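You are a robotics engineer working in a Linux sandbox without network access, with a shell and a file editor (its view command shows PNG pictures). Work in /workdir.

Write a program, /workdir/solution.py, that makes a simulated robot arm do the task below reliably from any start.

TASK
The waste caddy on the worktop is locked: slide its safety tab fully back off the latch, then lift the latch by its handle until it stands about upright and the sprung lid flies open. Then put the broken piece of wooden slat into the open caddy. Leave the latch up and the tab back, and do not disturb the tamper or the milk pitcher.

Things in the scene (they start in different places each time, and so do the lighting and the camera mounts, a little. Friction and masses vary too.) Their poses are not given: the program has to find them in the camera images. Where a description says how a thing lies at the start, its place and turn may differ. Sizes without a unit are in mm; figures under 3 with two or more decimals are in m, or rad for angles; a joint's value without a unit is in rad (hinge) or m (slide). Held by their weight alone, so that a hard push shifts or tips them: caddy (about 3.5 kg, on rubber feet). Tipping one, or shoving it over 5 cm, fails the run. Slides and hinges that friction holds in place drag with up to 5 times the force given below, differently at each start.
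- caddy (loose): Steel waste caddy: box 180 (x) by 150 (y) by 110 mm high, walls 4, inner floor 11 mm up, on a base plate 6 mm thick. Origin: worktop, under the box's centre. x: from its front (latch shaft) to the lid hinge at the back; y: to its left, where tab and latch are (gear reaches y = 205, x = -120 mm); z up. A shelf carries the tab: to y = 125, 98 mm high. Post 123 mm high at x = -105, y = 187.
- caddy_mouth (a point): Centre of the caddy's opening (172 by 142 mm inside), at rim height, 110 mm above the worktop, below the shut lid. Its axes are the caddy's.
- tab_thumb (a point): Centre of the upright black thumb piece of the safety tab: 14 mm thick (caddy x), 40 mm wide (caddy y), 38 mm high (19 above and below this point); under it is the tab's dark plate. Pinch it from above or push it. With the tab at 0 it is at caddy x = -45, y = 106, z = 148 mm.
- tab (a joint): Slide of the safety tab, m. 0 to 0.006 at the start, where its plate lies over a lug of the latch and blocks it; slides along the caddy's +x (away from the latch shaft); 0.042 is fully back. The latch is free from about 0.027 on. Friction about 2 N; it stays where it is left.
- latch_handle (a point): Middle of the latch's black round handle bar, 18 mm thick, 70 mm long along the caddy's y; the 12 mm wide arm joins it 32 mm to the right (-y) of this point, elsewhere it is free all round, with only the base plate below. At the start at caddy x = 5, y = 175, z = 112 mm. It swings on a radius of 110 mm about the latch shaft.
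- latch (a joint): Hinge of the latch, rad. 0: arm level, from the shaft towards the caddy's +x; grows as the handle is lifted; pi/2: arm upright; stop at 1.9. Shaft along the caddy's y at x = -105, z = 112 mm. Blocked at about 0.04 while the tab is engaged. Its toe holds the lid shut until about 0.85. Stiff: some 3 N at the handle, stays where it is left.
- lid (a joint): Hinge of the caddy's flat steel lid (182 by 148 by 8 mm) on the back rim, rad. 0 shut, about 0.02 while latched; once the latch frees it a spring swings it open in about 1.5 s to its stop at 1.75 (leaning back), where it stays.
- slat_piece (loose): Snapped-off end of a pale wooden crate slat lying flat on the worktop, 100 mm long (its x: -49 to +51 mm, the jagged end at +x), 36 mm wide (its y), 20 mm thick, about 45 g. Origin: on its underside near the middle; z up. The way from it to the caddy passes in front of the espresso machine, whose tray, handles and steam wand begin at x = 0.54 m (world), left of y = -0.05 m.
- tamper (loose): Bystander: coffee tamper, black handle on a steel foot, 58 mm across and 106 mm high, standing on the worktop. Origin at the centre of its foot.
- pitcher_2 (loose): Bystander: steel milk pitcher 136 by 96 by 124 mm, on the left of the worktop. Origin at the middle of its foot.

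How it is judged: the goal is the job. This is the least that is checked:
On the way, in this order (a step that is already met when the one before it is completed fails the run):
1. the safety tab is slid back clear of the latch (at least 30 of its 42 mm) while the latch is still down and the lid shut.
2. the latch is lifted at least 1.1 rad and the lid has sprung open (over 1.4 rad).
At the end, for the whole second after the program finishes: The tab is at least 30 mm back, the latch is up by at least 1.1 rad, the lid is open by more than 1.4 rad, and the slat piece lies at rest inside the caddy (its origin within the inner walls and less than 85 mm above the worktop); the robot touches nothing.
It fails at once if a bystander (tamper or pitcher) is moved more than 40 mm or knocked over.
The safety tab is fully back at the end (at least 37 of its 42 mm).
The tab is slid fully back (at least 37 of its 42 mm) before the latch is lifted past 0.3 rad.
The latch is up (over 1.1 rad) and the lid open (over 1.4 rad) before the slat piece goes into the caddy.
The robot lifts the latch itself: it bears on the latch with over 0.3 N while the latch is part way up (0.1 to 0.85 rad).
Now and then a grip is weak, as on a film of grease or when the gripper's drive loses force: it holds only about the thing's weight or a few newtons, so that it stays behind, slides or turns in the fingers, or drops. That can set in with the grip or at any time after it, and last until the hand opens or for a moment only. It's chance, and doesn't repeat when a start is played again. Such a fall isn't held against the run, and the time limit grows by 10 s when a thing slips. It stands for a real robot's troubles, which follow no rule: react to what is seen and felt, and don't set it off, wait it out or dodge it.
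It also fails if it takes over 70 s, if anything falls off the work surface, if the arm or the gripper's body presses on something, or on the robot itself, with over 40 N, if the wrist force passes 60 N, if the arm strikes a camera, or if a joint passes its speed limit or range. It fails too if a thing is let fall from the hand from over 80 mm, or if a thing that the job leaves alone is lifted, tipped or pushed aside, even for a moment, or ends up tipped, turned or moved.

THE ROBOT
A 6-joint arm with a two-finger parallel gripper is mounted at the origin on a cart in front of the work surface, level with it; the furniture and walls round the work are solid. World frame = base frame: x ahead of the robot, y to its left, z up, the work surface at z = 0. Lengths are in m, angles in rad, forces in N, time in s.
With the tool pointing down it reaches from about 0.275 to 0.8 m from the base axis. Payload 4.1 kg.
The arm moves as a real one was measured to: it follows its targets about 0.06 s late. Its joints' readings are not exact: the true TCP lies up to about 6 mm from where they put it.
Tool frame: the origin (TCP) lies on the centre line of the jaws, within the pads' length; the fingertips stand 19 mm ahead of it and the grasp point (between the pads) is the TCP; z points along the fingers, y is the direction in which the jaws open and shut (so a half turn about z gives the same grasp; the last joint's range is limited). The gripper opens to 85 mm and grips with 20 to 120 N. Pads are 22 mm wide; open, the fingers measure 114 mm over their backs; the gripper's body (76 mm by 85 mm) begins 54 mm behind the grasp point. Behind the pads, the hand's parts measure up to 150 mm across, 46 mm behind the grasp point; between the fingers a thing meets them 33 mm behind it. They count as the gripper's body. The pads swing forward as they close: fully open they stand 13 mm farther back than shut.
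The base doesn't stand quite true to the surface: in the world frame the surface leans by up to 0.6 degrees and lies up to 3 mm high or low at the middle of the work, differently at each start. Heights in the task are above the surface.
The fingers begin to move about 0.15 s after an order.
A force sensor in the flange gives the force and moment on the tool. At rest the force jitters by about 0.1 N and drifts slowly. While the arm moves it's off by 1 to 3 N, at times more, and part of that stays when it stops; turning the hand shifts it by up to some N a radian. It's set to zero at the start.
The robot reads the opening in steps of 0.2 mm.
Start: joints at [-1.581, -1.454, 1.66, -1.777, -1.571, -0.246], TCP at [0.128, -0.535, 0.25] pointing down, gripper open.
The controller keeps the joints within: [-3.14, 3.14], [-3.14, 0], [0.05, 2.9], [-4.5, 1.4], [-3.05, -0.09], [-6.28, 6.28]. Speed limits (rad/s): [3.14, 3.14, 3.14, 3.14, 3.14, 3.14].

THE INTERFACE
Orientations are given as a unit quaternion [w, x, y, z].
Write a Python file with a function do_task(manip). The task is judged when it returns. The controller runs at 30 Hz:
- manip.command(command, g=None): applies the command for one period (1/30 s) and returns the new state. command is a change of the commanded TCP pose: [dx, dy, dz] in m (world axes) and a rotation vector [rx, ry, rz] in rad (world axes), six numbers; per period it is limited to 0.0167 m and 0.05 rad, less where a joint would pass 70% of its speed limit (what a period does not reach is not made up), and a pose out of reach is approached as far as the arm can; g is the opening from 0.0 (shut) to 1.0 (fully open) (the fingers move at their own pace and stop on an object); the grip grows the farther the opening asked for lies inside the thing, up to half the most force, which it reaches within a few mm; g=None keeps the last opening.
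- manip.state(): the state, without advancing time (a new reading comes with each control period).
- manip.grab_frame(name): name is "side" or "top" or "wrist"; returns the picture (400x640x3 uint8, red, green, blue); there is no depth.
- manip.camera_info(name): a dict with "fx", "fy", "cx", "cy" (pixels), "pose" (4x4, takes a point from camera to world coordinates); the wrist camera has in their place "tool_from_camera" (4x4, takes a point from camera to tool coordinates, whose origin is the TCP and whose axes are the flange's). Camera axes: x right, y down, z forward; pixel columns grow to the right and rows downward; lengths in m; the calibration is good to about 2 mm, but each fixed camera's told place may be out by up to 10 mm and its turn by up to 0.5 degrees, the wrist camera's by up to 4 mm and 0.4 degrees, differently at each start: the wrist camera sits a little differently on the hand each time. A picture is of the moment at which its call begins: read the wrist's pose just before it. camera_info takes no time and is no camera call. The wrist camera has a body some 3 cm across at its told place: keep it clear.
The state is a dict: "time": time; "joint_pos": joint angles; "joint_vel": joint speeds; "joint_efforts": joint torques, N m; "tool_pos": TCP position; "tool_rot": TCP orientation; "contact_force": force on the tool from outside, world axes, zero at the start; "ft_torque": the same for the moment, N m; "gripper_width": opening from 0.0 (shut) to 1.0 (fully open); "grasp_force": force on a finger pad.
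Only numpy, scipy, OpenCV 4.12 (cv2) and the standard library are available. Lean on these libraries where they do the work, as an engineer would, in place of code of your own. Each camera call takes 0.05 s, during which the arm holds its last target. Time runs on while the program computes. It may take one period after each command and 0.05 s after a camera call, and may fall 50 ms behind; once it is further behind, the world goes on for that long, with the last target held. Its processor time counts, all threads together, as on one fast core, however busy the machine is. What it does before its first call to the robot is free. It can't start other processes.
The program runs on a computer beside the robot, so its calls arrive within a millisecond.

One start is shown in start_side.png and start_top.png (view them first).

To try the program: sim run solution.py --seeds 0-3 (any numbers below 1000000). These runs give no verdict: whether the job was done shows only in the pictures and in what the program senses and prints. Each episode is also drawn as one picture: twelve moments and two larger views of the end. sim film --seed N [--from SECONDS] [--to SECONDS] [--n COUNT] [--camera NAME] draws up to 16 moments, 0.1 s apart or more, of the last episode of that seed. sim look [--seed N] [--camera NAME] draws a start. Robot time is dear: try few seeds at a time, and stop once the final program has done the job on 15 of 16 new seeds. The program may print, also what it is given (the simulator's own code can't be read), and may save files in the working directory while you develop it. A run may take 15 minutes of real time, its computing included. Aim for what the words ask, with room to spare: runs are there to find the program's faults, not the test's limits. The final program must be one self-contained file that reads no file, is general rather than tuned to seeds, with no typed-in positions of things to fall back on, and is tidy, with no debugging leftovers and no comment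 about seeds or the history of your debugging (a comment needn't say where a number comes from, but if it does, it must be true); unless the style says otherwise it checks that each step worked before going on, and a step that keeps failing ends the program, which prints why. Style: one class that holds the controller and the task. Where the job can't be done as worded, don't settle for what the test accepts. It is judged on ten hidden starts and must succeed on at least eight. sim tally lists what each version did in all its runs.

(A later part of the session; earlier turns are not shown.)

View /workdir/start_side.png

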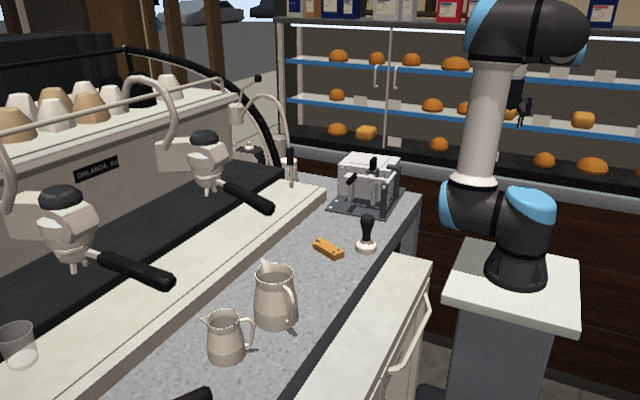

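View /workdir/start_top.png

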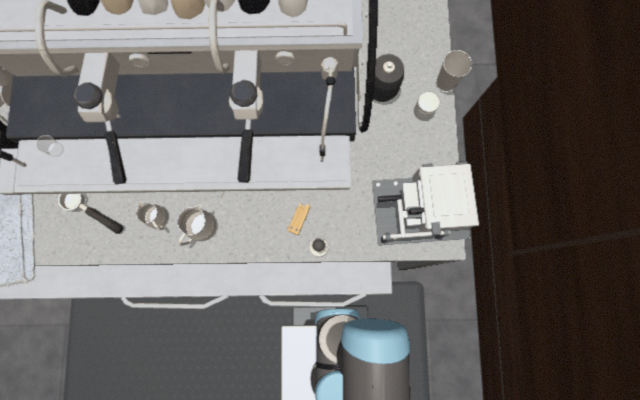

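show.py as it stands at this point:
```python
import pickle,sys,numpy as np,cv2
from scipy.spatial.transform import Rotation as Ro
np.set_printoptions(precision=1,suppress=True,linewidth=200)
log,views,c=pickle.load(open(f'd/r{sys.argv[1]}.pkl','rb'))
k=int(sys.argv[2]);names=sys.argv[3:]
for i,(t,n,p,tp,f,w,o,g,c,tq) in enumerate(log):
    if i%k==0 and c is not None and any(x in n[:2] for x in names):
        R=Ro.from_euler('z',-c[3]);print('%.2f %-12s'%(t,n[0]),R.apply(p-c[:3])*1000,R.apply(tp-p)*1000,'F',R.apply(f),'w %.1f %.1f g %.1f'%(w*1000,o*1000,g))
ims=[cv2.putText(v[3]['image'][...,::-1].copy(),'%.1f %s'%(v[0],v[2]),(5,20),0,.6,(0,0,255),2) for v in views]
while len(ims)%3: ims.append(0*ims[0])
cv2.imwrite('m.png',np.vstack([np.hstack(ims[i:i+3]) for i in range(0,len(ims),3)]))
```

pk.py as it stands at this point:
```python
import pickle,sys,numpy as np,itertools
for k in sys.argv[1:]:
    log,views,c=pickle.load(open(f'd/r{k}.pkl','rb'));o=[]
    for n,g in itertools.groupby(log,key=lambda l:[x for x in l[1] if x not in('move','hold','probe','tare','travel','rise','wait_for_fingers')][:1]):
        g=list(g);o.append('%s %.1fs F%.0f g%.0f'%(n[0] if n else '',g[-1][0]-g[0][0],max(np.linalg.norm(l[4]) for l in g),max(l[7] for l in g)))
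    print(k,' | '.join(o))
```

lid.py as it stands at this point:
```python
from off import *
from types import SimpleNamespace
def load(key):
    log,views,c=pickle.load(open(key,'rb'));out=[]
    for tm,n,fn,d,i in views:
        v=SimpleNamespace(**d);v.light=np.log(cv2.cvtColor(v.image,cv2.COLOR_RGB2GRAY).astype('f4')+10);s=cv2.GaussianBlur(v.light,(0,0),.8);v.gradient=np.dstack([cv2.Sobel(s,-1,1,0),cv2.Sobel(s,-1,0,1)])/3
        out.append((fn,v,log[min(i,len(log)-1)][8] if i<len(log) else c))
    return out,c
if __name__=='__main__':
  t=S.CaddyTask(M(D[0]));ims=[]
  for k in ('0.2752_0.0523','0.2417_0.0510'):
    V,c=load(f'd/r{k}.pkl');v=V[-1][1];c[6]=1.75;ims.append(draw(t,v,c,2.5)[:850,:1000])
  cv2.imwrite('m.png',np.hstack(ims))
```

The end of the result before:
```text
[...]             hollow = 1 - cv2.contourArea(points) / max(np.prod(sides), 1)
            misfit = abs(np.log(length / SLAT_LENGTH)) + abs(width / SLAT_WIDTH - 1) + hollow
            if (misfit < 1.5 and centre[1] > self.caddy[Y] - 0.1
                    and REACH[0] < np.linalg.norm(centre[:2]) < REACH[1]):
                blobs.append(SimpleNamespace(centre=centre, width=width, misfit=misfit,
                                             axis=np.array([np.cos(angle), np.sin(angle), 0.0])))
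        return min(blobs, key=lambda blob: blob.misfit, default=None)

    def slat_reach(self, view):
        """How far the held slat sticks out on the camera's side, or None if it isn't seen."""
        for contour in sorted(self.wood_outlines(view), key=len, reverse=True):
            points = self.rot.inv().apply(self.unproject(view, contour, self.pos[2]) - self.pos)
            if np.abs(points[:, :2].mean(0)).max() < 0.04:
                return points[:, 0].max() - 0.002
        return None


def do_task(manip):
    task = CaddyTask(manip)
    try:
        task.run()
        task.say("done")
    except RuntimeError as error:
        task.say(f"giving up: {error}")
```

```bash
cd /workdir; sim film --seed 203 --from 29.4 --to 30.9 --n 16 --camera side; python3 show.py 0.2378_0.0632 100 x; python3 pk.py 0.2378_0.0632 0.2471_0.0284; ls -t pics | head -1; cp pics/$(ls -t pics | head -1) z.png
```

View /workdir/z.png

View /workdir/m.png

```text
picture: /workdir/pics/part_2_203.png
0.2378_0.0632 find_caddy 2.9s F3 g0 | slide_tab 5.3s F18 g8 | inspect_caddy 0.7s F3 g0 | lift_latch 1.9s F3 g0 | pinch 1.4s F10 g31 | swing_latch 2.7s F12 g31 | lift_latch 0.9s F3 g0 | inspect_caddy 0.9s F3 g0 | measure_slat 2.3s F3 g0 | touch_down 4.6s F22 g10 | pick_slat 0.4s F9 g4 | pinch 1.4s F6 g60 | carry_slat 2.7s F3 g60 | stow_slat 0.8s F10 g0 | measure_slat 0.5s F3 g0 | search_slat 1.5s F5 g0 | measure_slat 3.0s F4 g0 | touch_down 4.1s F26 g11 | pick_slat 0.4s F7 g3 | pinch 1.4s F6 g60 | carry_slat 3.0s F3 g60 | lower_slat 4.0s F15 g62 | stow_slat 1.0s F3 g0 | inspect_caddy 0.8s F2 g0
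0.2471_0.0284 find_caddy 2.8s F2 g0 | slide_tab 4.8s F12 g6 | inspect_caddy 0.7s F2 g0 | lift_latch 1.9s F2 g0 | pinch 1.4s F15 g30 | swing_latch 1.9s F10 g30 | lift_latch 1.0s F3 g0 | inspect_caddy 0.9s F3 g0 | lift_latch 2.0s F3 g0 | pinch 1.4s F8 g30 | swing_latch 2.5s F10 g30 | lift_latch 1.1s F8 g19 | inspect_caddy 0.9s F3 g0 | measure_slat 2.7s F2 g0 | touch_down 5.1s F18 g8 | pick_slat 0.4s F2 g1 | pinch 1.4s F5 g60 | carry_slat 2.8s F3 g65 | stow_slat 0.8s F9 g0 | measure_slat 2.0s F4 g0 | touch_down 5.3s F11 g5 | drag_slat 1.9s F7 g3 | measure_slat 3.3s F4 g0 | touch_down 6.3s F28 g13 | pick_slat 0.4s F7 g3 | pinch 1.4s F7 g59 | carry_slat 4.5s F4 g26 | lower_slat 4.2s F4 g27 | stow_slat 1.0s F3 g0 | inspect_caddy 0.8s F2 g0
part_2_203.png
```

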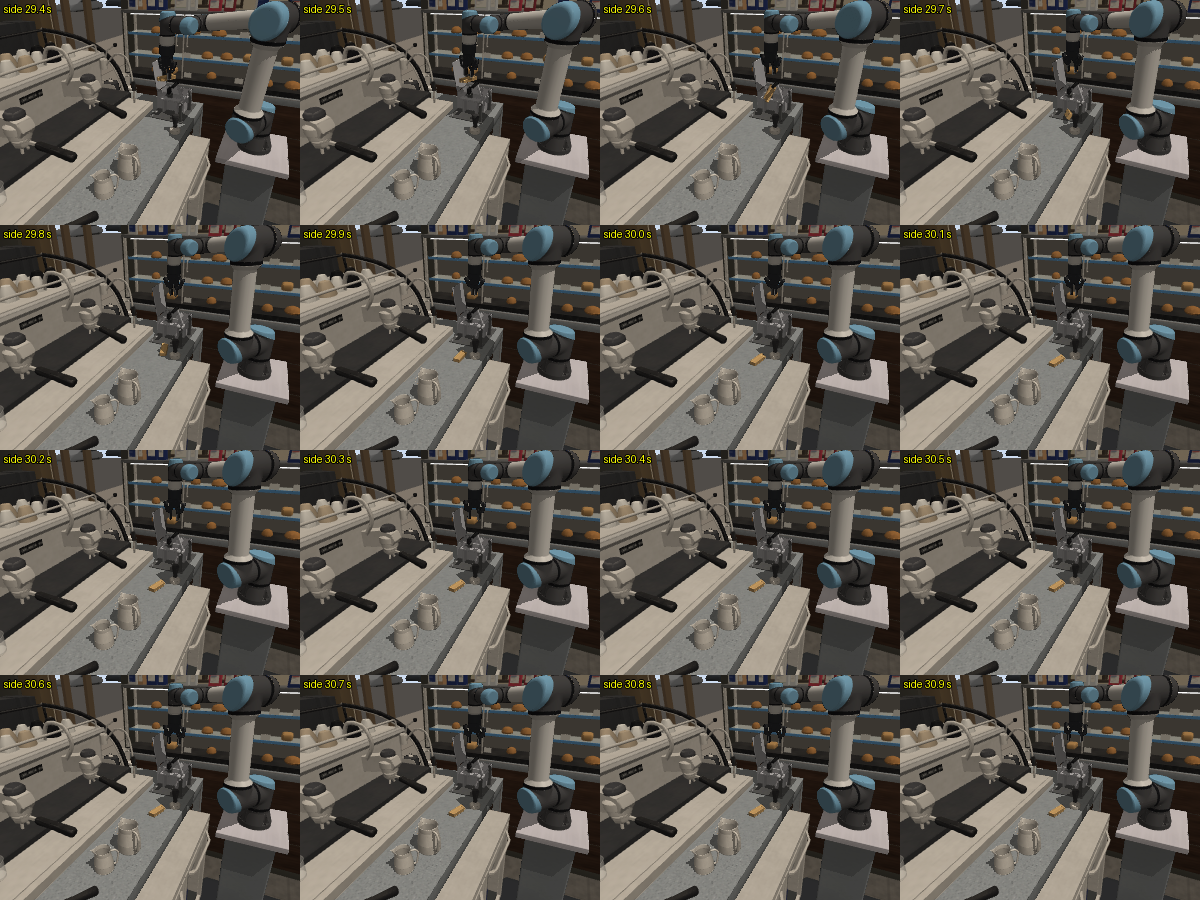

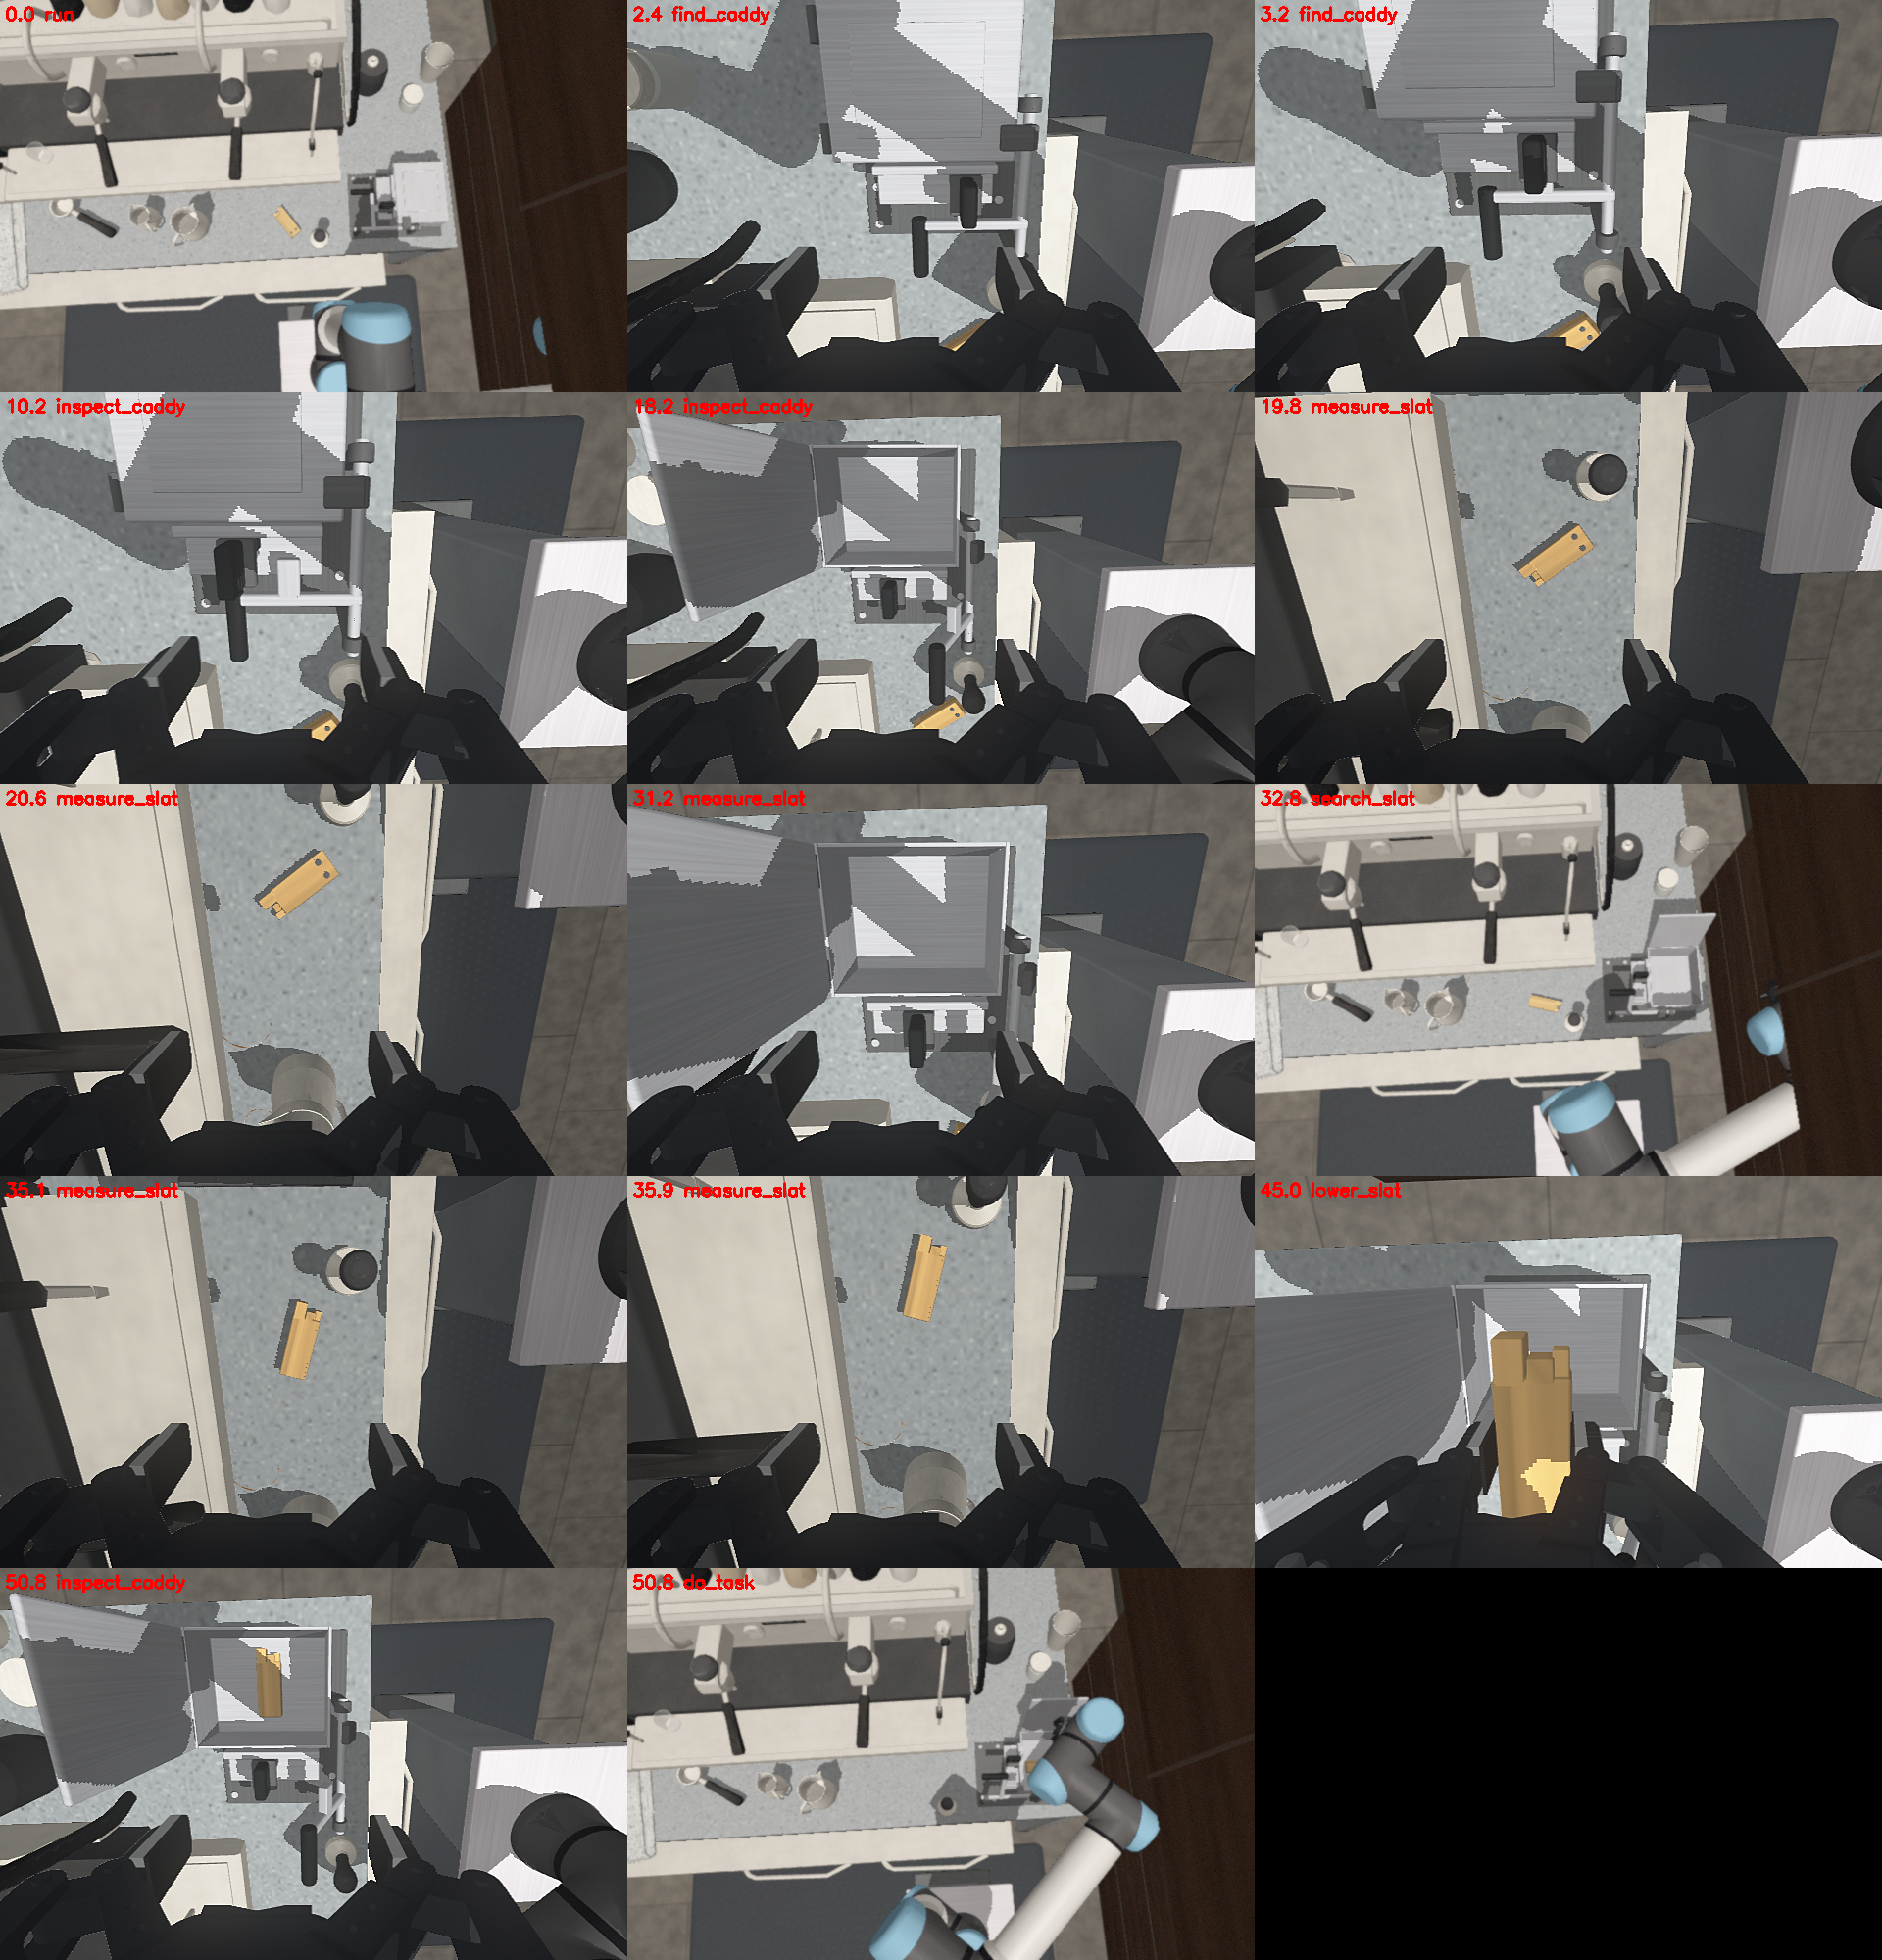

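```bash
cd /workdir; python3 show.py 0.2471_0.0284 6 pinch carry_slat lower_slat | awk '$1>55' | cut -c1-130; python3 - <<'E'
from lid import *
t=S.CaddyTask(M(D[0]));log,views,c=pickle.load(open('d/r0.2378_0.0632.pkl','rb'));V,_=load('d/r0.2378_0.0632.pkl');v=V[4][1];c=log[views[4][4]-1][8]
c2=t.fit_caddy([v],c,[0,1,3],(5,3),joints=[None]);print(c,c2)
for cc in (c,c2): print(np.array([t.match(v,np.r_[cc[:5],a,0],[5]) for a in np.arange(1,1.7,.02)]).round(2))
cv2.imwrite('z.png',np.hstack([draw(t,v,np.r_[cc[:5],1.17,1.75],3)[100:1000,400:1300] for cc in (c,c2)]))
E
```

View /workdir/z.png

```text
58.06 pinch        [-42.4 288.6  24.8] [ 0. -0.  0.] F [ 0.1  0.2 -0.3] w 56.0 48.0 g 0.0
58.26 pinch        [-42.4 288.6  24.8] [ 0.  0. -0.] F [ 0.4  0.3 -0.1] w 46.6 43.0 g 0.0
58.46 pinch        [-42.4 288.6  24.8] [-0.  0. -0.] F [ 0.2  0.  -0.2] w 41.7 38.0 g 0.0
58.66 pinch        [-42.4 288.6  24.8] [-0.  0. -0.] F [ 0.2  0.3 -0.2] w 36.7 33.0 g 0.0
58.86 pinch        [-42.4 288.6  24.8] [ 0.3 -0.1  0.3] F [-0.8  0.5  6.6] w 34.6 33.0 g 59.4
59.06 pinch        [-42.5 288.6  24.8] [ 0.2 -0.1  0.2] F [0.6 0.5 2.7] w 35.2 33.0 g 26.1
59.26 pinch        [-42.5 288.6  24.8] [ 0.2 -0.   0.2] F [0.6 0.4 2.9] w 35.2 33.0 g 25.7
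59.46 move         [-42.5 288.6  26.7] [-0.1  0.  -1.2] F [ 0.6  0.5 -0.9] w 35.2 0.0 g 25.4
59.66 move         [-42.5 288.6  36.7] [-0.1  0.  -2.8] F [ 0.   0.5 -0.6] w 35.2 0.0 g 25.4
59.86 move         [-42.5 288.6  44.6] [ 0.  -0.  -1.1] F [ 0.3  0.2 -0.7] w 35.2 0.0 g 25.4
60.06 move         [-42.5 288.6  59.6] [-0.3  0.1 -7. ] F [-0.  -0.2 -2.4] w 35.2 0.0 g 25.4
60.26 move         [-42.5 288.6 106.9] [ -0.2   0.1 -13.5] F [-0.   1.6 -1.3] w 35.2 0.0 g 25.4
60.46 move         [-42.5 288.6 170. ] [  0.   -0.  -15.6] F [ 1.3  0.8 -1.4] w 35.2 0.0 g 25.4
60.66 move         [-42.5 288.6 231.6] [  0.1  -0.  -13.6] F [0.5 0.8 0.3] w 35.2 0.0 g 25.4
60.86 move         [-42.5 288.6 274.5] [ 0.1 -0.1 -7.6] F [ 0.7 -0.4 -0.1] w 35.2 0.0 g 25.4
61.06 move         [-42.4 288.2 284.2] [0.1 0.3 0.3] F [-0.1  0.5 -0.2] w 35.2 0.0 g 25.4
61.26 move         [-41.5 281.9 284.2] [-0.3  2.1 -0. ] F [ 0.6  0.6 -1.1] w 35.2 0.0 g 25.4
61.46 move         [-39.6 269.  284.3] [-0.5  3.6 -0.1] F [ 0.4  0.8 -0.5] w 35.2 0.0 g 25.4
61.66 move         [-36.9 250.7 284.3] [-0.7  4.8 -0. ] F [ 2.1  1.5 -0.6] w 35.2 0.0 g 25.4
61.86 move         [-33.5 227.9 284.4] [-0.8  5.7 -0. ] F [ 1.8  2.1 -1.1] w 35.2 0.0 g 25.4
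62.06 move         [-29.7 201.9 284.5] [-0.9  6.4 -0. ] F [ 2.   0.4 -0.2] w 35.2 0.0 g 25.4
62.26 move         [-25.5 173.6 284.5] [-1.   6.9 -0.1] F [ 2.4  0.1 -0.4] w 35.2 0.0 g 25.4
62.46 move         [-21.2 144.3 284.6] [-1.  7. -0.] F [ 1.9  0.2 -0.9] w 35.2 0.0 g 25.4
62.66 move         [-16.9 115.  284.7] [-1.   6.9 -0.1] F [1.6 0.3 0.3] w 35.2 0.0 g 25.4
62.86 move         [-12.8  86.7 284.8] [-1.   6.6 -0.1] F [ 3.4 -0.3 -0.1] w 35.2 0.0 g 25.4
63.06 move         [ -8.9  60.7 284.8] [-0.9  5.9 -0.1] F [ 2.4 -1.6 -0.1] w 35.2 0.0 g 25.4
63.26 move         [ -5.6  37.9 284.9] [-0.8  5.1 -0.1] F [ 2.2 -1.1  0.6] w 35.2 0.0 g 25.4
63.46 move         [ -2.9  19.6 284.9] [-0.6  3.9 -0.1] F [ 3.7 -2.1  0.3] w 35.2 0.0 g 25.6
63.66 move         [ -1.    6.7 285. ] [-0.4  2.5 -0.1] F [ 2.9 -2.4 -0.3] w 35.2 0.0 g 25.7
63.86 move         [ -0.1   0.4 285. ] [-0.1  0.9 -0.1] F [ 2.2 -2.7 -0.8] w 35.2 0.0 g 25.7
64.06 hold         [  0.   0. 285.] [-0.  -0.  -0.1] F [ 2.3 -1.7 -0.4] w 35.2 0.0 g 25.7
64.31 move         [  0.    0.9 265.8] [ 0.1 -0.5  7.6] F [ 2.5 -1.8  0.8] w 35.2 0.0 g 25.7
64.51 move         [ -0.    2.8 223.5] [ 0.1 -0.6 10.9] F [ 1.5 -2.3  0.2] w 35.2 0.0 g 25.7
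64.71 move         [ -0.    4.8 181.2] [-0.1 -0.4  8.8] F [ 1.6 -1.9 -1.5] w 35.2 0.0 g 25.7
64.91 move         [ -0.    5.6 162. ] [-0.2  0.1  1.2] F [ 1.9 -2.5 -1.4] w 35.2 0.0 g 25.7
65.31 probe        [ -0.    5.6 144.3] [0.  0.  4.3] F [-0.4 -0.2  0.2] w 35.2 0.0 g 25.7
65.51 probe        [ -0.    5.6 126.6] [0.  0.  4.2] F [ 0.4 -0.  -0.2] w 35.2 0.0 g 25.7
65.71 probe        [ -0.    5.6 108.9] [-0.   0.   4.1] F [-0.3  0.4 -0.4] w 35.2 0.0 g 25.7
65.91 probe        [-0.   5.6 91.3] [-0.   0.   4.1] F [-0.4  0.8  0.1] w 35.2 0.0 g 25.7
66.11 probe        [-0.   5.6 73.6] [0.  0.  4.1] F [ 0.1  0.9 -0.3] w 35.2 0.0 g 25.7
66.31 probe        [-0.   5.6 55.9] [-0.   0.   4.1] F [-0.1  0.6  0.1] w 35.2 0.0 g 25.7
66.71 probe        [-0.   5.6 47.9] [ 0.  -0.   0.8] F [ 0.1 -0.1  0.3] w 35.2 0.0 g 25.8
66.91 probe        [-0.   5.6 44.7] [-0.   0.   0.7] F [-0.1  0.1  0.3] w 35.2 0.0 g 25.8
67.11 probe        [-0.   5.6 41.5] [-0.   0.   0.7] F [-0.3 -0.3  0.8] w 35.2 0.0 g 25.8
67.31 probe        [-0.   5.6 38.3] [-0.   0.   0.7] F [-0.   0.2  0.2] w 35.2 0.0 g 25.8
67.51 probe        [-0.   5.6 35.1] [-0.   0.   0.7] F [-0.2  0.2 -0.2] w 35.2 0.0 g 25.8
67.71 move         [ 0.1  5.6 35.3] [-0.   0.  -0.4] F [-0.3  0.4  0.6] w 35.2 0.0 g 26.5
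[ 0.5017 -0.2754 -0.0024 -0.0157  0.0413  0.      0.02  ] [ 0.4998 -0.282  -0.0024 -0.0208  0.0413  0.      0.02  ]
[0.11 0.11 0.14 0.13 0.13 0.14 0.15 0.18 0.29 0.47 0.38 0.24 0.19 0.16
 0.17 0.17 0.16 0.11 0.1  0.1  0.08 0.08 0.1  0.17 0.25 0.29 0.27 0.24
 0.18 0.17 0.14 0.1  0.08 0.08 0.09]
[0.06 0.09 0.06 0.06 0.06 0.06 0.07 0.07 0.22 0.24 0.07 0.1  0.12 0.12
 0.1  0.1  0.09 0.09 0.1  0.11 0.13 0.15 0.14 0.21 0.28 0.24 0.2  0.15
 0.11 0.11 0.09 0.06 0.06 0.06 0.06]
```

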